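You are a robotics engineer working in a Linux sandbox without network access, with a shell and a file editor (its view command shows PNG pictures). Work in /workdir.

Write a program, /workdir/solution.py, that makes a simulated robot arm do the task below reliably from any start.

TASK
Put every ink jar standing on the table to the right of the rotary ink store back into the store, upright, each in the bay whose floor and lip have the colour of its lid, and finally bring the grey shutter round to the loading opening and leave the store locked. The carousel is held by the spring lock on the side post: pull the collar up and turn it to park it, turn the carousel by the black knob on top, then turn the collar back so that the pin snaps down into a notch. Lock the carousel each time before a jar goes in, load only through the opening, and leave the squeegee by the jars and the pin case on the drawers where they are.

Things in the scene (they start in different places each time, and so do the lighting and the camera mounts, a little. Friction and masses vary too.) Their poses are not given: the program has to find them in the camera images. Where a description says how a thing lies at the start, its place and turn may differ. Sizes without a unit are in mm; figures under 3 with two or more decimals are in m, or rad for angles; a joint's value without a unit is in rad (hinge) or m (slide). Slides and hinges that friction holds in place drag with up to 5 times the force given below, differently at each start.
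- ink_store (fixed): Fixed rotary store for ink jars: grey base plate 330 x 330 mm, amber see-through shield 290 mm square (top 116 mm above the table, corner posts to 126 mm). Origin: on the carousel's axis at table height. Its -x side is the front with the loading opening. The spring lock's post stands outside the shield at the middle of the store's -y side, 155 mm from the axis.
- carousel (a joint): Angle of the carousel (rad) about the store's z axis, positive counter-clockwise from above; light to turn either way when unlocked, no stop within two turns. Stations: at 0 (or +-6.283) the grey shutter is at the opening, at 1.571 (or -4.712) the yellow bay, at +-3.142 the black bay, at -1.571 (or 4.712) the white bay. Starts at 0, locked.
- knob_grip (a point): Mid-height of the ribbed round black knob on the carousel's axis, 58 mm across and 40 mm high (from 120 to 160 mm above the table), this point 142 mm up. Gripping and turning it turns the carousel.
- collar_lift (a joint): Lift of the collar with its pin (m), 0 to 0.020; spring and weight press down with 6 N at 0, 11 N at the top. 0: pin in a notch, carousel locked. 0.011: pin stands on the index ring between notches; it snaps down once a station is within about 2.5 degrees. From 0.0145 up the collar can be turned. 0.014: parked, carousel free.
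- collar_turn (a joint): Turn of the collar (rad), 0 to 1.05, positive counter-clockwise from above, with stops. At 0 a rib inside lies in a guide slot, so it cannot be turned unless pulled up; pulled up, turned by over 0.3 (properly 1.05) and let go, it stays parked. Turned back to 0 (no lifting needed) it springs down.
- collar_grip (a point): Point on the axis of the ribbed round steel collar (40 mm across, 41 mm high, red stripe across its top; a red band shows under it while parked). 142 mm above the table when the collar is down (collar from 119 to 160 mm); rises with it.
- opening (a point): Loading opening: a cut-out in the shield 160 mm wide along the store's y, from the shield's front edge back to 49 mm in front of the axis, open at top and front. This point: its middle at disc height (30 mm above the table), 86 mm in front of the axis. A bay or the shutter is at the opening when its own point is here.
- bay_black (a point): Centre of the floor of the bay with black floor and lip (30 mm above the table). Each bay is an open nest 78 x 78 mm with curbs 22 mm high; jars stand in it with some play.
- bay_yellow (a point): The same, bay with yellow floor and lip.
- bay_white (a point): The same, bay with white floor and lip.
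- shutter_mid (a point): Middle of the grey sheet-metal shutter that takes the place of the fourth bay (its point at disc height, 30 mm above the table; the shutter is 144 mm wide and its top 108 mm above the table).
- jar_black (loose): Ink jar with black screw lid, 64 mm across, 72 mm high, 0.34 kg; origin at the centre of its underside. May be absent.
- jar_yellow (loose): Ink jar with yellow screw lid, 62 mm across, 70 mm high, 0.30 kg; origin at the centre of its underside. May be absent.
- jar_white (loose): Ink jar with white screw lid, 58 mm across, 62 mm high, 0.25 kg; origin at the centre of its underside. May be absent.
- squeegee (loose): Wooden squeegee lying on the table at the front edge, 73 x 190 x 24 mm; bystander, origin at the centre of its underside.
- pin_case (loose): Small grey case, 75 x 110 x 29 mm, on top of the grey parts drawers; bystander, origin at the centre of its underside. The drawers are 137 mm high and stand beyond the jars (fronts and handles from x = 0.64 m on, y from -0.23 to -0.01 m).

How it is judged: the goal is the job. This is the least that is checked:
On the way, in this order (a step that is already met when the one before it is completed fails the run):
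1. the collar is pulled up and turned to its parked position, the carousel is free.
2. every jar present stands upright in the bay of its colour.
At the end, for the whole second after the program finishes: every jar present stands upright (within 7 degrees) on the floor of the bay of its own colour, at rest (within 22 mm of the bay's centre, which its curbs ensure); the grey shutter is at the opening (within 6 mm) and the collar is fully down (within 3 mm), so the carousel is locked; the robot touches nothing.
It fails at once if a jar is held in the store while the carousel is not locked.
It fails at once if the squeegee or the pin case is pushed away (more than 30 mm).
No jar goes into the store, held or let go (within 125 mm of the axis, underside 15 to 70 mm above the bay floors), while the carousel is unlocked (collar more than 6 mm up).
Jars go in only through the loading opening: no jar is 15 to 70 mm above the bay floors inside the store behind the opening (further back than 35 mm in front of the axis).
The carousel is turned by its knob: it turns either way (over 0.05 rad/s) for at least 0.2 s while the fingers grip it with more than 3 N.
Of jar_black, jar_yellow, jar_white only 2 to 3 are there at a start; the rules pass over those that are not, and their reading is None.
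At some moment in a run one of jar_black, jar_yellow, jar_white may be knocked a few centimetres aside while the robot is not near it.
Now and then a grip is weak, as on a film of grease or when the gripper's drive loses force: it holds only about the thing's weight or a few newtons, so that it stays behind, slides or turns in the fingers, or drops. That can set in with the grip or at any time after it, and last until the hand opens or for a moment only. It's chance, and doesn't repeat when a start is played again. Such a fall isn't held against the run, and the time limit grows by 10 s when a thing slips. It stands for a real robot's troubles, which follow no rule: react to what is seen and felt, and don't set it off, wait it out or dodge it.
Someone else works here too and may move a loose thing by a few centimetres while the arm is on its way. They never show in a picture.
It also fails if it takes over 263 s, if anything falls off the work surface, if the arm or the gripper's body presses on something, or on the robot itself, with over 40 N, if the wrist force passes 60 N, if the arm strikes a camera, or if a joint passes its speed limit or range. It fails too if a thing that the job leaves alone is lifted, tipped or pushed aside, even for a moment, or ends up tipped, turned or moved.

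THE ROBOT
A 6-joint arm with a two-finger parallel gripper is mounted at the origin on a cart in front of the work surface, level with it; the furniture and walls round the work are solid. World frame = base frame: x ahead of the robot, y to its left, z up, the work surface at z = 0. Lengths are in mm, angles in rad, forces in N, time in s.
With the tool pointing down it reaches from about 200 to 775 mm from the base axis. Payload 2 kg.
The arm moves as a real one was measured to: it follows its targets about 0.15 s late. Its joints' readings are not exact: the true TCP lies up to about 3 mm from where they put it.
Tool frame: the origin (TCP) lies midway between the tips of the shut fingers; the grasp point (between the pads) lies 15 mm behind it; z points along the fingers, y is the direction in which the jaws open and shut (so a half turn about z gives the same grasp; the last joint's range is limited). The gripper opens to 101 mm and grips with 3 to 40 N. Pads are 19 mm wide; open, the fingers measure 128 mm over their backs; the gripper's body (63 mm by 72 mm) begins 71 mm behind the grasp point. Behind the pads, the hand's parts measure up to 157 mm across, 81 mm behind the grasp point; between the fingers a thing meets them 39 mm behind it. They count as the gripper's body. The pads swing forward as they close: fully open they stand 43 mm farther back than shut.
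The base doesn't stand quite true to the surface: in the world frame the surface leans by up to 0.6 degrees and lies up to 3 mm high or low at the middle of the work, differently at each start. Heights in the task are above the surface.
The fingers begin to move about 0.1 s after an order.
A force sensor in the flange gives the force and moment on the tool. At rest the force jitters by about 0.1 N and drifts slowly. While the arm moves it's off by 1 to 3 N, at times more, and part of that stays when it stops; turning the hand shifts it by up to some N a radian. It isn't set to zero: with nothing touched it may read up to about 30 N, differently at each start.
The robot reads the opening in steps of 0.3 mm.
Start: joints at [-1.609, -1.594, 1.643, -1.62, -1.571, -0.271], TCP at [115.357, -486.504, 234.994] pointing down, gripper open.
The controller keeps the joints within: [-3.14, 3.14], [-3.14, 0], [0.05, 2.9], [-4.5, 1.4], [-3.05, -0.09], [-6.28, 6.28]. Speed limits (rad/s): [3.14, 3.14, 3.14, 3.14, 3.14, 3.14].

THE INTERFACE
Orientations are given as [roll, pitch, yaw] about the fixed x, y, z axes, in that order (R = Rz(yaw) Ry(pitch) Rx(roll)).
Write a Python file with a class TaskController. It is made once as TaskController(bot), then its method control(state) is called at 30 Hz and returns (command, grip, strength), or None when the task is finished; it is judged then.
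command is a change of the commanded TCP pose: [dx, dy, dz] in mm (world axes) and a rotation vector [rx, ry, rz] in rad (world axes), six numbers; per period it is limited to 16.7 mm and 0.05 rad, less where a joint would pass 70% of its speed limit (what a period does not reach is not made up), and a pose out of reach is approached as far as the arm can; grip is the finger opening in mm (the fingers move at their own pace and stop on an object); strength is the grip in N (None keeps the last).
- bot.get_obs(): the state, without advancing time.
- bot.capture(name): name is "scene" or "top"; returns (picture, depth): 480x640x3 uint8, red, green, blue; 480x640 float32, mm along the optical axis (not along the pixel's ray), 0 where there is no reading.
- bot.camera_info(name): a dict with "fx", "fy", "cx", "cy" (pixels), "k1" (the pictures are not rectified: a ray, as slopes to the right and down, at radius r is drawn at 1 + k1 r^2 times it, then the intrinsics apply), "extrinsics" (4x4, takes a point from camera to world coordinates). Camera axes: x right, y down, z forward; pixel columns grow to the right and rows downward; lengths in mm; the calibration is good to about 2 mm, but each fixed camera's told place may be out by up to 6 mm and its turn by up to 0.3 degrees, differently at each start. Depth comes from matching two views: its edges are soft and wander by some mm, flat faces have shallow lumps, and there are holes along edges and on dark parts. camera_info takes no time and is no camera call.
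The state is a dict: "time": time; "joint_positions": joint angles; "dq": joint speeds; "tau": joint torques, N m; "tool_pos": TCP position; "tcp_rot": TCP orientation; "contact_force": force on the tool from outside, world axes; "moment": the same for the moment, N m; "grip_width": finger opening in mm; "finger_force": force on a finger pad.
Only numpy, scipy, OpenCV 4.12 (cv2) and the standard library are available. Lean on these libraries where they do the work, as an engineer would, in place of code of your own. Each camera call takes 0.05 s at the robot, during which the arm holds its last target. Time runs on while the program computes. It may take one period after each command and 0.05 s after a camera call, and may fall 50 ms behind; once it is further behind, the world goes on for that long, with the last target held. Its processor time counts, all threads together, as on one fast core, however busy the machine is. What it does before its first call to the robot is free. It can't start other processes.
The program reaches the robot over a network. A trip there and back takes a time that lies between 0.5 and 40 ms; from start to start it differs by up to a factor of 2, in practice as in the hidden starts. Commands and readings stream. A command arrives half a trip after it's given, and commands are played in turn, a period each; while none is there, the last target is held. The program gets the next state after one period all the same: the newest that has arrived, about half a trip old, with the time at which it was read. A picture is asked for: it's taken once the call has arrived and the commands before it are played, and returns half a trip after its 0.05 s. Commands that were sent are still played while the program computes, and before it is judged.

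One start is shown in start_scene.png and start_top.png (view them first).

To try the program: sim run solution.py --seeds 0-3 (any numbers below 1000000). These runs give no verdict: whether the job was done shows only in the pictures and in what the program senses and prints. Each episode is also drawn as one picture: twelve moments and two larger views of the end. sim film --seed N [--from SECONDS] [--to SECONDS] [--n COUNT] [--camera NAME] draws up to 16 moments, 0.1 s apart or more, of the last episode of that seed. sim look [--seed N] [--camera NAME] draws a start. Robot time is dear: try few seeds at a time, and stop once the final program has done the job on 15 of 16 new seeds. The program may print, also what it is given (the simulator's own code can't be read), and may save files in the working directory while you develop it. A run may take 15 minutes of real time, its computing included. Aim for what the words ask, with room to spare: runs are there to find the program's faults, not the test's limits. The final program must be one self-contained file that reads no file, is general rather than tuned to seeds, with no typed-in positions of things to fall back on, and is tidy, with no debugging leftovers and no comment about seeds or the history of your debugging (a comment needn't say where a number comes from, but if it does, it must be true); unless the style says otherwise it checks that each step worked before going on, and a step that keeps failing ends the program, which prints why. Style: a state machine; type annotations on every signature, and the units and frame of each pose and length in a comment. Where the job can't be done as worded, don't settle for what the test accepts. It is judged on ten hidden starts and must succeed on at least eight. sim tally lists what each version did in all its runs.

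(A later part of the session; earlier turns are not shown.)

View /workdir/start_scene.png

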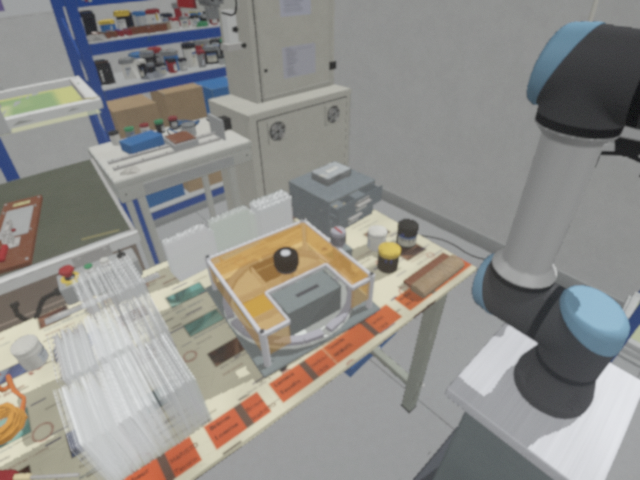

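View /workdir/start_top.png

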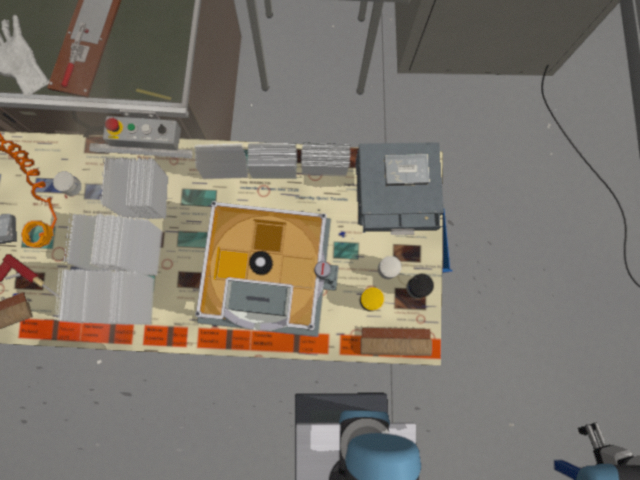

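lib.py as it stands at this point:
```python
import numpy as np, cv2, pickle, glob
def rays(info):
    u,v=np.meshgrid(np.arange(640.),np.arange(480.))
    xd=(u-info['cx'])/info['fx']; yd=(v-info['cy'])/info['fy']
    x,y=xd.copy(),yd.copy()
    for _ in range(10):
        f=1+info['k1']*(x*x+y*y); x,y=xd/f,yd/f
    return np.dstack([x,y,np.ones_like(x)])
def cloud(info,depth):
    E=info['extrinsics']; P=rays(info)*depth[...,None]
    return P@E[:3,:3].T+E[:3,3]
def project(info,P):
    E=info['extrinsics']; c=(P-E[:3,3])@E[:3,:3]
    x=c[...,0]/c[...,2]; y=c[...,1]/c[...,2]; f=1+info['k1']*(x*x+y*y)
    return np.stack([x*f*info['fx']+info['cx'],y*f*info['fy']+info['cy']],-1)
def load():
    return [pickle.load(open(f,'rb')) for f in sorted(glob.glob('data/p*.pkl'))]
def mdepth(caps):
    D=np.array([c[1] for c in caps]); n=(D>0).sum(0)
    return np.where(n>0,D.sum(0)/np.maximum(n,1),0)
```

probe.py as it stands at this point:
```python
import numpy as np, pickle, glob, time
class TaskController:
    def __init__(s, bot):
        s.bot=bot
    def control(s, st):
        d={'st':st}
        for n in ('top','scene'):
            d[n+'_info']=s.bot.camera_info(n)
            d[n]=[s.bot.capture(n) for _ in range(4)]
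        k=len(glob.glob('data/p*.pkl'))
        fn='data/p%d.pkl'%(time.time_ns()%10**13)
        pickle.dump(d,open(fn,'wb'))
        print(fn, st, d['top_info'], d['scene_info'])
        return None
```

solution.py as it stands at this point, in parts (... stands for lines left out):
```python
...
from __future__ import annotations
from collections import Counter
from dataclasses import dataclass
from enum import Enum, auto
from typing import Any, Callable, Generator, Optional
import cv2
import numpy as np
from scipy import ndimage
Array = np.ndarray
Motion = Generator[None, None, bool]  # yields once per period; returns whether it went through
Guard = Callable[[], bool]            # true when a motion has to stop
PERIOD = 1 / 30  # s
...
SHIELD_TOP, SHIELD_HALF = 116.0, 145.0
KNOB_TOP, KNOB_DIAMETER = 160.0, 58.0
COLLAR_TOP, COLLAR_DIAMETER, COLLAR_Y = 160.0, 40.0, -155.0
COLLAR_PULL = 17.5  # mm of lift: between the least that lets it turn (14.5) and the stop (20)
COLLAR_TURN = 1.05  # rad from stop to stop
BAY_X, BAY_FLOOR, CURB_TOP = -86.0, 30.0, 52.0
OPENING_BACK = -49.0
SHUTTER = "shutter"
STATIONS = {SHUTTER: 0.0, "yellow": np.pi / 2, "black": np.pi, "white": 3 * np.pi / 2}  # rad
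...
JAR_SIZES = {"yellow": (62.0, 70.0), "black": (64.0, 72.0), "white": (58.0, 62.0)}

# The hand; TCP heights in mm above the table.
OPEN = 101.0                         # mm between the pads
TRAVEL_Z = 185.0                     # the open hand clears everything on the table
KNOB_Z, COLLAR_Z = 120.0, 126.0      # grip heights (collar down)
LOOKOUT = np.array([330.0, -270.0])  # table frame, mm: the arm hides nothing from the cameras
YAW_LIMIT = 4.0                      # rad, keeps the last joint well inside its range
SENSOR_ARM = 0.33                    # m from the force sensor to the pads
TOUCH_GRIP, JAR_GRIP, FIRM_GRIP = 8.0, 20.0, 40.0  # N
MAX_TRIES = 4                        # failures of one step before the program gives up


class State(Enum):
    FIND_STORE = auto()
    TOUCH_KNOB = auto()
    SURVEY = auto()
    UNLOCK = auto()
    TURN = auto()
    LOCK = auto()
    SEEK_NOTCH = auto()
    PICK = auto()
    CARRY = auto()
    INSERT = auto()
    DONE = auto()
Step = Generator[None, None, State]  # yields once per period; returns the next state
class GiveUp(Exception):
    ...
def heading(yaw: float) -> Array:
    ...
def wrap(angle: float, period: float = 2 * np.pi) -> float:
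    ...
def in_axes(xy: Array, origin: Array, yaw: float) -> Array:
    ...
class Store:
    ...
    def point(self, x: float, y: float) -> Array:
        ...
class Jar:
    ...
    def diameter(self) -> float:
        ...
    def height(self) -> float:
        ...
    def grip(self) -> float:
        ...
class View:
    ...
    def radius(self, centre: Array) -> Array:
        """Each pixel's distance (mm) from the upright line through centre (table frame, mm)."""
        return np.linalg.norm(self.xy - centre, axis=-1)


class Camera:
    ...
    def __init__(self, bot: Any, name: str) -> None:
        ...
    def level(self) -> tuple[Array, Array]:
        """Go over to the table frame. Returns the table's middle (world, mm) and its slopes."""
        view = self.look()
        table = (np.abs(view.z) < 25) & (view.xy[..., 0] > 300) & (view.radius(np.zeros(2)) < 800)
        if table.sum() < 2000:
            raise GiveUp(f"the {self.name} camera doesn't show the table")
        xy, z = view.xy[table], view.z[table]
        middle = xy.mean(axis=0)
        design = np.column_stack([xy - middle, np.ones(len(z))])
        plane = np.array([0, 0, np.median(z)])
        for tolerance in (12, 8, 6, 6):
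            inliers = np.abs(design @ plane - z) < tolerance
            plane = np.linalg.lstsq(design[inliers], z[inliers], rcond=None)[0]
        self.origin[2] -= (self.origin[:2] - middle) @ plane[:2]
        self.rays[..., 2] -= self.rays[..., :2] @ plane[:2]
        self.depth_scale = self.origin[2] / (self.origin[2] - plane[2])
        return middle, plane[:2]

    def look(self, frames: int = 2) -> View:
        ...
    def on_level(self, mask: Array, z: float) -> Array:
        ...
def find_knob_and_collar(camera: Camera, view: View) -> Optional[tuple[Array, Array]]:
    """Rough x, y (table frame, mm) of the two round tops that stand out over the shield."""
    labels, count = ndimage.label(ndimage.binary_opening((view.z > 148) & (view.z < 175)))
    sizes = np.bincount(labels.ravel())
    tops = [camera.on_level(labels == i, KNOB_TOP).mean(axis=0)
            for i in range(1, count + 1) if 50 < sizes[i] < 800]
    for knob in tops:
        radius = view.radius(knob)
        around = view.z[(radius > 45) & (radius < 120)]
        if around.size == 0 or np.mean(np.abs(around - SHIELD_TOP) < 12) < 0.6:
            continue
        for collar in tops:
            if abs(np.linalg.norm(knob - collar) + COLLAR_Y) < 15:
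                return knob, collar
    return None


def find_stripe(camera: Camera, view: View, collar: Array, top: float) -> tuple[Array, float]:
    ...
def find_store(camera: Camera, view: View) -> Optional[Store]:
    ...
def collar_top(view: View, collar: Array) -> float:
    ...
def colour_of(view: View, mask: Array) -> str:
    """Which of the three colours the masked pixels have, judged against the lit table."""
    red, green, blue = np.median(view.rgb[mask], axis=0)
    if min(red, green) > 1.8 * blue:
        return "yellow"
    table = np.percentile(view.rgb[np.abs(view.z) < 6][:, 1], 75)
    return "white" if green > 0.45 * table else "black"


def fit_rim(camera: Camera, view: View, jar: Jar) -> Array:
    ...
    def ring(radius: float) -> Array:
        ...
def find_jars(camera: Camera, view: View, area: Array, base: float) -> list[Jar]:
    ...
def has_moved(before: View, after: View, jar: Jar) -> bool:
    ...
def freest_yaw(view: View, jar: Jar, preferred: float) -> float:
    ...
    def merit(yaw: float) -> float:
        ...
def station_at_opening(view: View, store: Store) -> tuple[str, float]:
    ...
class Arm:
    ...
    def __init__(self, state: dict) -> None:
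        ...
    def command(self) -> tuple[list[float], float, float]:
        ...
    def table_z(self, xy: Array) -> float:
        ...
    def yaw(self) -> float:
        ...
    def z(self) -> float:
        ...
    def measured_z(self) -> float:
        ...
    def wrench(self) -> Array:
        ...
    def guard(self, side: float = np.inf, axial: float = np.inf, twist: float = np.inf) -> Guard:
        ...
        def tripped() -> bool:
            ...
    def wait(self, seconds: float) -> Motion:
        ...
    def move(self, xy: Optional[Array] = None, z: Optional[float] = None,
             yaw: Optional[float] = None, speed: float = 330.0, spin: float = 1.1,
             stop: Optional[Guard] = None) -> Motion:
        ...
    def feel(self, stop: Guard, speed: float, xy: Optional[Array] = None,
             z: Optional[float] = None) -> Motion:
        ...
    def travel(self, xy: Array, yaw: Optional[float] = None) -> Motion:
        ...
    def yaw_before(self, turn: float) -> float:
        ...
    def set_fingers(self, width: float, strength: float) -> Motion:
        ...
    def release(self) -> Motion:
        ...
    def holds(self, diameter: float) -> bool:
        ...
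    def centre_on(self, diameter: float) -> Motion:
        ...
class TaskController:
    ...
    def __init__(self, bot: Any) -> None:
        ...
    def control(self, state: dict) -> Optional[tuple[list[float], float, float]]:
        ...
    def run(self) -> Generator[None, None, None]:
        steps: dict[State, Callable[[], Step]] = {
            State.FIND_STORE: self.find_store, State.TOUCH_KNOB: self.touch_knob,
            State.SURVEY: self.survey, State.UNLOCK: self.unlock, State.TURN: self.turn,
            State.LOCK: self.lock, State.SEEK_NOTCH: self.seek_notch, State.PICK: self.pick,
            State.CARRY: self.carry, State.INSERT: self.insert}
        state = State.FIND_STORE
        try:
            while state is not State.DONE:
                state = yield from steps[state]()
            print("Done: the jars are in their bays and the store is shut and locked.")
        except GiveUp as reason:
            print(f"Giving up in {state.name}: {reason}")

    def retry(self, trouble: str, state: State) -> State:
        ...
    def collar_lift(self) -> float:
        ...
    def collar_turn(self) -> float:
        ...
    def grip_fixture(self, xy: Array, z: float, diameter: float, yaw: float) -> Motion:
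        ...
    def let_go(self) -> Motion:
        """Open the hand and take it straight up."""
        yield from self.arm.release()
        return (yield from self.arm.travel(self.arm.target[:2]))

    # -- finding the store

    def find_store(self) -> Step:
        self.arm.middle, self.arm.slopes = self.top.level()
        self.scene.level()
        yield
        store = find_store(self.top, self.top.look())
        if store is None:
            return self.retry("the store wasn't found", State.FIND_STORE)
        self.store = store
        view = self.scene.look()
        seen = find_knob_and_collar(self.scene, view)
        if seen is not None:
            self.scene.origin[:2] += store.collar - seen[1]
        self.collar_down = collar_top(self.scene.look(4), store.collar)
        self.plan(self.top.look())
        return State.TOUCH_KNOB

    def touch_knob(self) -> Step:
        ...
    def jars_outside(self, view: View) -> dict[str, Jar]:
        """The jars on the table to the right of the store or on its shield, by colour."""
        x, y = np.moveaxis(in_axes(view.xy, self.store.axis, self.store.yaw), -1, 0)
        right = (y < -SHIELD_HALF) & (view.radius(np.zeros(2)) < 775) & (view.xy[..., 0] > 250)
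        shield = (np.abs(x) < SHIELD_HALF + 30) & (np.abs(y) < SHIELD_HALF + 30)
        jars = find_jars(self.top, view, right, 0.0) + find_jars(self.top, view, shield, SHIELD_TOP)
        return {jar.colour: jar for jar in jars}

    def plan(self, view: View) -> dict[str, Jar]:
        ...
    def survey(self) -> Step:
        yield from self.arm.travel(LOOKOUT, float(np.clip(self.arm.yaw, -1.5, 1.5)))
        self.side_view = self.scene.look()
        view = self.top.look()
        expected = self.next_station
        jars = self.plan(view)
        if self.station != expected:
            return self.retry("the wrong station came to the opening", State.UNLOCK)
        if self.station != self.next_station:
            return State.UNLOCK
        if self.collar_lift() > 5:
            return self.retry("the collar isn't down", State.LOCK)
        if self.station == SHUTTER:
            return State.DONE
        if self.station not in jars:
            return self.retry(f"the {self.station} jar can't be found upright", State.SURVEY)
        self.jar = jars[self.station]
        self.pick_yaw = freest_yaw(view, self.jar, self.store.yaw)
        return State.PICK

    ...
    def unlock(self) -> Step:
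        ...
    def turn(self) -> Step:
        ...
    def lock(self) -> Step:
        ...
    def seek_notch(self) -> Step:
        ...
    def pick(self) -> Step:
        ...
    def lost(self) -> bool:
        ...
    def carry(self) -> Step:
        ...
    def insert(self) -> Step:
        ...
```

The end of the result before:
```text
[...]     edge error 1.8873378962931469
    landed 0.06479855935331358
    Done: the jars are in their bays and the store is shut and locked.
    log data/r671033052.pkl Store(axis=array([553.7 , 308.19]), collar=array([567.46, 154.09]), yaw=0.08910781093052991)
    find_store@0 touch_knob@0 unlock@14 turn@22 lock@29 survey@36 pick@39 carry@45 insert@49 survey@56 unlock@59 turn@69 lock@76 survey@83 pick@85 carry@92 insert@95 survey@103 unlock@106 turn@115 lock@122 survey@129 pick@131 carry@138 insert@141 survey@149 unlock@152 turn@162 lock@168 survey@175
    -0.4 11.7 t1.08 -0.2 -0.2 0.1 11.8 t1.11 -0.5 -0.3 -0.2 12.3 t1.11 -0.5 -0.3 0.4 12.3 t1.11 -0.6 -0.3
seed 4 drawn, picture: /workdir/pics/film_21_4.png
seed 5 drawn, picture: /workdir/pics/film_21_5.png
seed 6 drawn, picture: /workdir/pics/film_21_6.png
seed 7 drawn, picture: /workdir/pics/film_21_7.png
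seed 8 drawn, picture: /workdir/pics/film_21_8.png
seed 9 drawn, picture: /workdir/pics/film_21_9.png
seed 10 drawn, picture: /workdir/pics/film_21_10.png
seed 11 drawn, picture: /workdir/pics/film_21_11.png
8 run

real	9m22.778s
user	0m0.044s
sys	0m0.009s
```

```bash
cd /workdir; cat >> lib.py <<'E'
def full(c):
    rgb=np.zeros((480,640,3),np.uint8); d=np.zeros((480,640),np.float32); rgb[110:390,140:500]=c[2]; d[110:390,140:500]=c[3]/8.
    return rgb,d
class Replay:
    def __init__(s,fn):
        s.log,s.caps,s.info,s.store=pickle.load(open(fn,'rb')); s.t=0
    def camera_info(s,n): return s.info[n]
    def capture(s,n): return full(min((c for c in s.caps if c[1]==n),key=lambda c:abs(c[0]-s.t)))
E
cat > v7.py <<'E'
from lib import *
import solution as S
b=Replay('data/r626992362.pkl'); c=S.Camera(b,'top'); c.level(); v=c.look(); r=S.find_knob_and_collar(c,v); print(r)
red=v.rgb@np.array([1,-2,1.]); f=(v.radius(r[1])<26)&(v.z>148); print(red[f].max(),np.median(red[f]))
z=cv2.applyColorMap(np.clip(np.nan_to_num(v.z)/180*255,0,255).astype(np.uint8),cv2.COLORMAP_TURBO)
cv2.imwrite('o1.png',cv2.resize(np.hstack([v.rgb[110:390,140:500,::-1].astype(np.uint8),z[110:390,140:500]]),None,fx=2.6,fy=2.6))
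E
python3 v7.py
```

View /workdir/o1.png

```text
(array([593.90638541, 225.64424203]), array([628.7516665 ,  77.20787658]))
84.0 2.0
```

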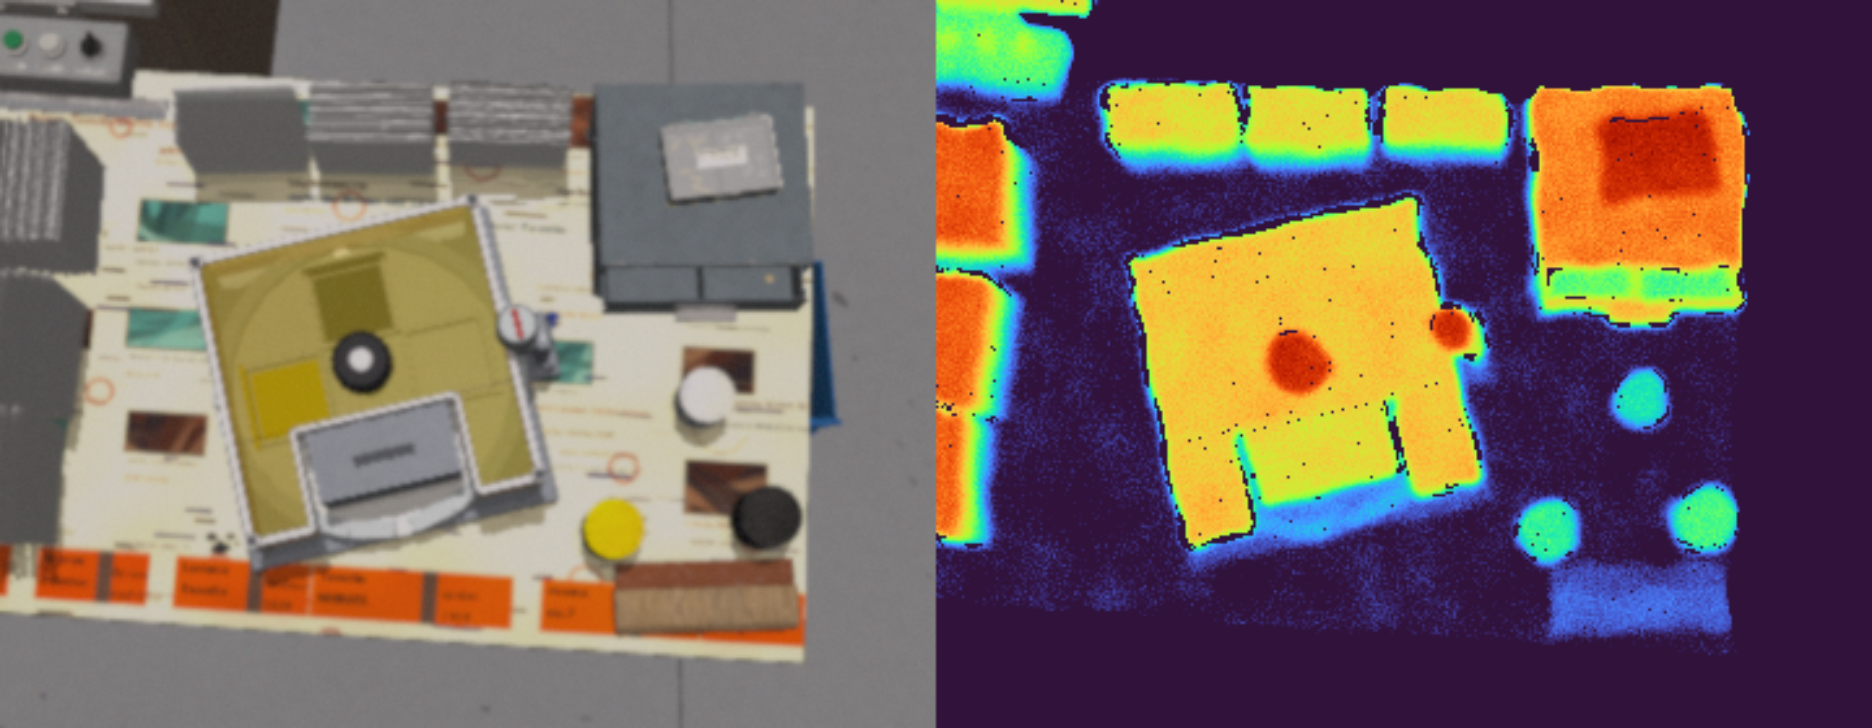

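```bash
cd /workdir; sim run probe.py --seeds 9 | grep -o 'data/p[0-9]*.pkl' > last.txt; cat > v8.py <<'E'
from lib import *
import solution as S
from scipy import ndimage
class Bot:
    def __init__(s,d): s.d=d; s.i=0
    def camera_info(s,n): return s.d[n+'_info']
    def capture(s,n): s.i+=1; return s.d[n][s.i%4]
np.set_printoptions(precision=1,suppress=True)
for d in load():
  for n in('top','scene'):
    c=S.Camera(Bot(d),n); c.level(); view=c.look(); print(n,S.find_knob_and_collar(c,view))
    labels, count = ndimage.label(ndimage.binary_opening((view.z > 148) & (view.z < 175)))
    for i in range(1,count+1):
        m=labels==i
        if 50<m.sum()<800:
            k=c.on_level(m,160).mean(0); r=view.radius(k); a=view.z[(r>45)&(r<120)]; f=np.mean(abs(a-116)<12)
            if f>.25: print('    ',k,m.sum(),round(f,2),np.percentile(r[m],95).round(1))
E
python3 v8.py
```

```text
top (array([542.3, 309.9]), array([565. , 158.6]))
     [1176.6  740. ] 124 0.87 38.6
     [565.  158.6] 141 0.48 16.9
     [542.3 309.9] 403 0.92 28.6
scene None
     [1160.6  748.5] 63 0.5 51.4
     [557.4 176.4] 114 0.41 26.5
     [535.5 325.3] 374 0.56 32.5
top (array([593.9, 233.4]), array([607.2,  80.7]))
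     [593.9 233.4] 375 0.94 27.2
     [607.2  80.7] 134 0.5 16.6
scene None
     [596.3  83.5] 130 0.41 31.0
     [577.9 236.6] 342 0.55 36.4
top (array([565.5, 272.6]), array([582.5, 123. ]))
     [582.5 123. ] 165 0.49 19.8
     [565.5 272.6] 347 0.92 26.6
scene None
     [568.6 135.8] 120 0.4 27.2
     [546.3 286.3] 324 0.55 34.7
top (array([532.2, 305. ]), array([529.6, 154.6]))
     [532.2 305. ] 412 0.94 27.5
     [529.6 154.6] 153 0.48 17.3
scene None
     [1168.3  745.5] 69 0.5 52.8
     [531.3 160.2] 126 0.4 29.6
     [530.3 310.4] 413 0.56 32.9
top (array([561.4, 297.6]), array([564.5, 146.5]))
     [561.4 297.6] 336 0.91 26.1
     [564.5 146.5] 121 0.48 15.9
scene None
     [1164.3  749.2] 81 0.44 63.3
     [562.8 155.9] 131 0.4 27.3
     [1056.5  770. ] 53 0.31 50.6
     [562.8 308.4] 361 0.55 36.8
top (array([551.4, 297. ]), array([540.9, 144.6]))
     [1176.8  742.5] 120 0.86 38.9
     [1174.2  914.4] 77 0.62 28.6
     [551.4 297. ] 431 0.94 29.1
     [540.9 144.6] 167 0.47 18.6
scene None
     [1175.2  754.1] 92 0.61 55.1
     [544.6 147. ] 121 0.4 28.5
     [552.4 300.8] 385 0.57 33.7
top (array([545. , 282.4]), array([521.3, 133.3]))
     [1169.3  922.2] 114 0.54 29.7
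     [1162.4  750.2] 66 0.79 31.1
     [1074.9  772.5] 97 0.68 29.7
     [545.  282.4] 363 0.96 27.2
     [521.3 133.3] 175 0.47 19.2
scene None
     [1197.3  749.9] 52 0.76 50.2
     [525.5 140.5] 150 0.38 27.7
     [1061.9  776. ] 61 0.33 44.1
     [548.5 293. ] 383 0.56 33.1
top (array([528.4, 330.9]), array([502.9, 179.3]))
     [1175.4  743.7] 118 0.91 38.1
     [528.4 330.9] 425 0.95 28.6
     [502.9 179.3] 153 0.47 16.7
scene (array([514.7, 337.7]), array([489.5, 188.4]))
     [1167.6  743.2] 60 0.53 58.5
     [489.5 188.4] 133 0.37 25.6
     [514.7 337.7] 417 0.61 34.1
top (array([594.5, 224.9]), array([627.6,  75.5]))
     [1185.7  749.4] 144 0.79 42.9
     [1180.1  920.5] 98 0.58 29.5
     [1083.5  769.4] 93 0.67 30.7
     [627.6  75.5] 119 0.52 16.0
     [594.5 224.9] 356 0.93 26.9
scene None
     [614.   86.5] 118 0.42 29.7
     [578.7 232.3] 330 0.55 34.3
```

```bash
cd /workdir; cat > v9.py <<'E'
from lib import *
import solution as S
np.set_printoptions(precision=4,suppress=True)
def shape(v,xy):
    m=v.radius(xy)<20; x,y=(v.xy[m]-xy).T
    c=np.linalg.lstsq(np.c_[np.ones_like(x),x,y,x*x,x*y,y*y],v.z[m],rcond=None)[0]
    return round(np.median(v.z[m]),1),round(np.degrees(np.hypot(c[1],c[2])),1),np.linalg.eigvalsh([[c[3],c[4]/2],[c[4]/2,c[5]]])
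for fn in sorted(glob.glob('data/r*.pkl')):
    b=Replay(fn)
    if len(b.caps)<30 or b.caps[0][2].shape[0]==480: continue
    c=S.Camera(b,'top'); c.level(); v=c.look(1); st=S.find_store(c,v); o=S.TaskController.__new__(S.TaskController); o.top=c; o.store=st
    print(fn,[(k,shape(v,j.xy)) for k,j in o.jars_outside(v).items()])
    for cap in b.caps:
        if cap[1]=='top' and cap[0]>5:
            b.t=cap[0]; v=c.look(1); n,l=S.station_at_opening(v,st); m=v.radius(st.point(-86,0))<18
            print('   ',n,shape(v,st.point(-86,0)),np.median(v.rgb[m],0),round(np.median(v.rgb[m][:,1])/np.percentile(v.rgb[abs(v.z)<6][:,1],75),2))
E
python3 v9.py | sed 's/np.float64//g;s/array//g'
```

```text
data/r13036822.pkl [('black', ((73.9), (0.5), ([-0.003 ,  0.0007]))), ('yellow', ((68.7), (6.4), ([-0.0072,  0.005 ]))), ('white', ((59.9), (8.3), ([-0.0072, -0.0003])))]
    yellow ((34.6), (6.3), ([-0.0086,  0.0028])) [207. 205.  10.] 1.0
    yellow ((99.2), (13.4), ([-0.0005,  0.0065])) [207. 202.  10.] 0.99
    black ((32.5), (1.9), ([-0.0009,  0.0032])) [51. 50. 52.] 0.24
    black ((103.1), (9.8), ([-0.005 ,  0.0043])) [53. 50. 49.] 0.25
    white ((31.7), (7.8), ([-0.0026,  0.0083])) [206. 203. 206.] 1.0
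    white ((92.2), (4.3), ([-0.0055, -0.0005])) [206. 203. 206.] 1.0
    shutter ((110.3), (6.3), ([0.0038, 0.0075])) [147. 150. 155.] 0.74
data/r134732062.pkl [('black', ((69.4), (5.0), ([-0.0007,  0.001 ]))), ('yellow', ((71.0), (5.7), ([-0.0087, -0.0045]))), ('white', ((63.6), (7.3), ([-0.0081, -0.0052])))]
    yellow ((27.2), (6.4), ([-0.0002,  0.0058])) [180. 173.  37.] 1.01
    yellow ((96.8), (2.8), ([-0.0037,  0.0042])) [180. 169.  25.] 0.98
    black ((26.8), (7.6), ([-0.0035,  0.0066])) [64. 59. 58.] 0.34
    black ((99.2), (2.0), ([-0.0027,  0.007 ])) [61. 56. 52.] 0.33
    white ((26.5), (3.7), ([-0.0001,  0.0031])) [178. 172. 173.] 1.0
    white ((88.0), (4.9), ([-0.0096, -0.0029])) [178. 172. 173.] 1.01
    shutter ((106.2), (3.0), ([-0.0003,  0.007 ])) [125. 126. 132.] 0.73
data/r13893400.pkl [('black', ((70.2), (4.9), ([0.0002, 0.0103]))), ('yellow', ((67.6), (5.7), ([-0.0004,  0.001 ]))), ('white', ((63.4), (4.5), ([-0.0101, -0.0043])))]
    yellow ((31.8), (5.2), ([-0.0029,  0.0005])) [185. 180.  10.] 1.01
    yellow ((101.3), (6.7), ([-0.0015,  0.0034])) [186. 160.  10.] 0.89
    black ((34.7), (7.9), ([-0.0077, -0.0066])) [51. 49. 51.] 0.27
    black ((103.3), (2.7), ([0.0037, 0.0043])) [43. 41. 40.] 0.23
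    white ((33.1), (8.3), ([-0.0076, -0.005 ])) [183. 178. 179.] 1.0
    white ((92.5), (9.2), ([-0.0271, -0.0032])) [183. 178. 173.] 0.99
    shutter ((109.4), (2.0), ([-0.0066,  0.0048])) [114.  117.  119.5] 0.65
data/r14789663.pkl [('black', ((70.1), (1.4), ([0.0007, 0.005 ]))), ('yellow', ((70.7), (10.3), ([-0.0157, -0.0037]))), ('white', ((62.4), (15.1), ([-0.0283, -0.0108])))]
    yellow ((30.3), (2.0), ([-0.001 ,  0.0049])) [201. 199.  11.] 1.01
    yellow ((98.0), (4.0), ([-0.0049, -0.001 ])) [201. 192.  10.] 0.97
    black ((29.9), (3.6), ([-0.002 ,  0.0011])) [60. 57. 57.] 0.29
    black ((100.7), (2.8), ([-0.0051,  0.0018])) [52. 48. 46.] 0.24
    white ((30.2), (1.5), ([-0.0033,  0.002 ])) [199. 197. 204.] 1.0
    white ((91.7), (6.1), ([-0.0173, -0.0084])) [199. 197. 203.] 1.0
    shutter ((107.7), (8.2), ([-0.0094, -0.0019])) [125. 120. 126.] 0.61
data/r671033052.pkl [('yellow', ((68.8), (3.4), ([0.0028, 0.0082]))), ('black', ((70.7), (0.6), ([-0.0078,  0.0008]))), ('white', ((63.1), (7.4), ([-0.008 ,  0.0016])))]
    yellow ((27.9), (6.8), ([-0.0019,  0.0082])) [149. 126.  10.] 0.68
    yellow ((96.6), (6.3), ([-0.0096,  0.0014])) [206.5 165.   10. ] 0.89
    black ((28.2), (7.7), ([-0.0021,  0.0042])) [26. 26. 27.] 0.14
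    black ((99.6), (7.9), ([-0.0011,  0.002 ])) [46. 43. 43.] 0.23
    white ((28.2), (5.0), ([-0.0068,  0.0027])) [133. 129. 123.] 0.69
    white ((88.1), (9.8), ([-0.0053,  0.0011])) [194. 185. 176.] 0.99
    shutter ((106.2), (10.1), ([-0.0036,  0.0045])) [109.  115.5 119.5] 0.62
```

```bash
cd /workdir; python3 - <<'E'
s=open('solution.py').read()
def rep(a,b):
    global s
    assert s.count(a)==1,a
    s=s.replace(a,b)
rep('''    labels, count = ndimage.label(ndimage.binary_opening((view.z > 148) & (view.z < 175)))
''','''    raised = view.in_reach() & (view.z > 148) & (view.z < 175)
    labels, count = ndimage.label(ndimage.binary_opening(raised))
''')
rep("if 50 < sizes[i] < 800]","if 60 < sizes[i] < 700]")
rep("< 12) < 0.6:","< 12) < 0.75:")
rep('''        return np.linalg.norm(self.xy - centre, axis=-1)
''','''        return np.hypot(self.xy[..., 0] - centre[0], self.xy[..., 1] - centre[1])

    def in_reach(self) -> Array:
        """Mask of what lies ahead of the robot's cart and within the arm's reach."""
        return (self.xy[..., 0] > 280) & (self.radius(np.zeros(2)) < REACH)
''')
rep("(np.abs(view.z) < 25) & (view.xy[..., 0] > 300) & (view.radius(np.zeros(2)) < 800)","view.in_reach() & (np.abs(view.z) < 25)")
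rep("(y < -SHIELD_HALF) & (view.radius(np.zeros(2)) < 775) & (view.xy[..., 0] > 250)","view.in_reach() & (y < -SHIELD_HALF)")
rep("YAW_LIMIT = 4.0 ","REACH = 775.0                        # mm from the base axis\nYAW_LIMIT = 4.0 ")
rep('''        view = self.scene.look()
        seen = find_knob_and_collar(self.scene, view)
        if seen is not None:
            self.scene.origin[:2] += store.collar - seen[1]
        self.collar_down''','''        view = self.scene.look()
        collar_face = (view.radius(store.collar) < 55) & (view.z > COLLAR_TOP - 8)
        if collar_face.sum() < 20:
            return self.retry("the scene camera doesn't show the collar", State.FIND_STORE)
        self.scene.origin[:2] += store.collar - np.median(view.xy[collar_face], axis=0)
        self.collar_down''')
rep('''        self.arm.middle, self.arm.slopes = self.top.level()
        self.scene.level()
        yield
''','''        yield
''')
rep('''    FIND_STORE = auto()
''','''    FIND_TABLE = auto()
    FIND_STORE = auto()
''')
rep('''    def find_store(self) -> Step:
''','''    def find_table(self) -> Step:
        yield
        self.arm.middle, self.arm.slopes = self.top.level()
        self.scene.level()
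        return State.FIND_STORE

    def find_store(self) -> Step:
''')
rep("        state = State.FIND_STORE\n","        state = State.FIND_TABLE\n")
rep("            State.FIND_STORE: self.find_store, State.TOUCH_KNOB: self.touch_knob,\n","            State.FIND_TABLE: self.find_table, State.FIND_STORE: self.find_store,\n            State.TOUCH_KNOB: self.touch_knob,\n")
rep("0.45 * table","0.5 * table")
rep("8.0, 20.0, 40.0","8.0, 16.0, 40.0")
open('solution.py','w').write(s)
E
cat > inj1.py <<'E'

# drop experiment: let the jar go at chosen moments of the carry
_S={'n':0,'t0':None,'plan':None,'on':False}
MAX_TRIES=8
def _inject(s,st,r):
    if _S['plan'] is None and hasattr(s,'store'):
        rng=np.random.default_rng(int(s.store.axis[0]*10)); _S['plan']=[0.45,1.0,1.5,float(rng.uniform(1.8,2.4)),float(rng.uniform(2.4,4.0)),float(rng.uniform(4,5.5)),99,99,99,99]
    if s._tag in('carry','insert'):
        if _S['t0'] is None: _S['t0']=st['time']
        if st['time']-_S['t0']>_S['plan'][_S['n']]:
            if not _S['on']: _S['on']=True; print('DROP at %.1f'%st['time'],_S['plan'][_S['n']],in_axes(st['tool_pos'][:2],s.store.axis,s.store.yaw),st['tool_pos'][2]); _S['w']=st['grip_width']; _S['k']=0
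            _S['k']+=1
            if _S['k']<12: return r[0],_S['w']+2,r[2]
    elif _S['t0'] is not None:
        _S.update(n=_S['n']+1,t0=None,on=False)
    if _S['n']>=6 and s._tag=='unlock': return None
    return r
E
cat solution.py shim.py inj1.py > dev.py; time sim run dev.py --seeds 9-12
```

```text
seed 9: ran (57.61 s, 1.46 s of it while the program computed)
  peaks (forces smoothed over 0.04 s; joint_speed as a share of its limit): {'wrist_N': 14.32, 'joint_speed': 0.52}; upsets: ['jar_white knocked at 37.9 s', 'jar_black was moved 22 mm at 38.3 s']
  printed:
        find_store Store(axis=array([597.49, 225.99]), collar=array([634.09,  75.01]), yaw=0.23778751329665537)
        freest_yaw (Jar(colour='yellow', xy=array([433.16, -28.17]), base=0.0), 0.24)
    DROP at 45.5 0.45 [-210.49 -207.82] 57.48170168864035
    46.9 s: the yellow jar slipped out
    48.5 s: the yellow jar can't be found upright
    49.5 s: the yellow jar can't be found upright
    50.3 s: the yellow jar can't be found upright
    51.2 s: the yellow jar can't be found upright
    52.1 s: the yellow jar can't be found upright
    53.0 s: the yellow jar can't be found upright
    53.9 s: the yellow jar can't be found upright
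    54.8 s: the yellow jar can't be found upright
    Giving up in SURVEY: the yellow jar can't be found upright, 9 times
    log data/r489107600.pkl Store(axis=array([588.65, 223.41]), collar=array([625.42,  73.05]), yaw=0.23778751329665537)
    find_table@0 find_store@0 touch_knob@1 unlock@15 turn@23 lock@30 survey@37 pick@39 carry@45 survey@47 survey@49 survey@49 survey@50 survey@51 survey@52 survey@53 survey@54 survey@55
    -0.0 13.2 t1.08 -0.0 -0.2 -0.6 0.6 1.6 -0.1 0.0 0.2 -0.3 -0.9 0.5
seed 10: ran (67.73 s, 1.5 s of it while the program computed)
  peaks (forces smoothed over 0.04 s; joint_speed as a share of its limit): {'wrist_N': 14.73, 'joint_speed': 0.47}; upsets: ['jar_black knocked at 15.7 s']
  printed:
        find_store Store(axis=array([555.1 , 291.53]), collar=array([553.62, 136.68]), yaw=-0.009573801974945543)
        freest_yaw (Jar(colour='yellow', xy=array([ 494.09, -107.  ]), base=0.0), -0.01)
    DROP at 46.6 0.45 [ -55.09 -396.56] 54.15274847952337
    48.0 s: the yellow jar slipped out
        freest_yaw (Jar(colour='yellow', xy=array([ 489.22, -138.37]), base=0.0), -0.01)
    DROP at 56.1 1.0 [ -59.28 -428.18] 150.14707609659794
    57.5 s: the yellow jar slipped out
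    59.1 s: the yellow jar can't be found upright
    59.9 s: the yellow jar can't be found upright
    60.8 s: the yellow jar can't be found upright
    61.7 s: the yellow jar can't be found upright
    62.5 s: the yellow jar can't be found upright
    63.4 s: the yellow jar can't be found upright
    64.3 s: the yellow jar can't be found upright
    65.1 s: the yellow jar can't be found upright
    Giving up in SURVEY: the yellow jar can't be found upright, 9 times
    log data/r492616208.pkl Store(axis=array([552.7 , 289.13]), collar=array([551.51, 134.77]), yaw=-0.009573801974945543)
    find_table@1 find_store@1 touch_knob@1 unlock@16 turn@24 lock@30 survey@38 pick@40 carry@46 survey@48 pick@50 carry@55 survey@58 survey@59 survey@60 survey@61 survey@62 survey@63 survey@63 survey@64 survey@65
    0.0 15.1 t1.19 0.1 -0.1 -0.2 0.6 -0.1 1.6 1.1 0.0 0.7 0.0 0.8 0.2
seed 11: ran (56.28 s, 1.55 s of it while the program computed)
  peaks (forces smoothed over 0.04 s; joint_speed as a share of its limit): {'wrist_N': 14.76, 'joint_speed': 0.43}; upsets: ['jar_white knocked at 22.5 s']
  printed:
        find_store Store(axis=array([546.85, 307.42]), collar=array([560.77, 153.46]), yaw=0.09017161541442387)
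        freest_yaw (Jar(colour='yellow', xy=array([ 436.03, -184.67]), base=0.0), 0.35)
    DROP at 44.8 0.45 [-161.66 -479.99] 58.79640135836882
    46.2 s: the yellow jar slipped out
    47.4 s: the yellow jar can't be found upright
    48.3 s: the yellow jar can't be found upright
    49.1 s: the yellow jar can't be found upright
    49.9 s: the yellow jar can't be found upright
    51.0 s: the yellow jar can't be found upright
    51.8 s: the yellow jar can't be found upright
    52.8 s: the yellow jar can't be found upright
    53.7 s: the yellow jar can't be found upright
    Giving up in SURVEY: the yellow jar can't be found upright, 9 times
    log data/r488943582.pkl Store(axis=array([553.68, 308.04]), collar=array([567.6 , 154.08]), yaw=0.09017161541442387)
    find_table@0 find_store@0 touch_knob@1 unlock@15 turn@23 lock@29 survey@36 pick@39 carry@44 survey@46 survey@47 survey@48 survey@49 survey@50 survey@51 survey@52 survey@53 survey@54
    0.5 13.1 t1.12 -0.1 -0.9 0.1 -0.1 0.8 0.2 0.3 -0.0 -0.0 -0.1 -0.9
seed 12: ran (56.52 s, 1.18 s of it while the program computed)
  peaks (forces smoothed over 0.04 s; joint_speed as a share of its limit): {'wrist_N': 14.8, 'joint_speed': 0.4}; upsets: ['jar_black knocked at 14.6 s']
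  printed:
        find_store Store(axis=array([557.7 , 292.52]), collar=array([557.95, 137.63]), yaw=0.0016185098174603325)
        freest_yaw (Jar(colour='yellow', xy=array([ 532.2 , -138.52]), base=0.0), 1.05)
    DROP at 45.0 0.45 [ -23.94 -427.01] 58.479322126816186
    46.4 s: the yellow jar slipped out
    47.9 s: the yellow jar can't be found upright
    48.9 s: the yellow jar can't be found upright
    49.6 s: the yellow jar can't be found upright
    50.6 s: the yellow jar can't be found upright
    51.5 s: the yellow jar can't be found upright
    52.3 s: the yellow jar can't be found upright
    53.1 s: the yellow jar can't be found upright
    53.9 s: the yellow jar can't be found upright
    Giving up in SURVEY: the yellow jar can't be found upright, 9 times
    log data/r489082130.pkl Store(axis=array([555.29, 288.63]), collar=array([555.87, 134.31]), yaw=0.0016185098174603325)
    find_table@0 find_store@0 touch_knob@1 unlock@15 turn@23 lock@30 survey@37 pick@39 carry@45 survey@46 survey@48 survey@49 survey@50 survey@51 survey@52 survey@52 survey@53 survey@54
    0.6 13.3 t1.02 -0.6 -0.3 -0.1 -0.6 -0.7 -0.5 0.3 0.5 -0.1 -0.5 0.1
seed 9 drawn, picture: /workdir/pics/film_26_9.png
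seed 10 drawn, picture: /workdir/pics/film_26_10.png
seed 11 drawn, picture: /workdir/pics/film_26_11.png
seed 12 drawn, picture: /workdir/pics/film_26_12.png
4 run

real	2m39.205s
user	0m0.039s
sys	0m0.008s
```

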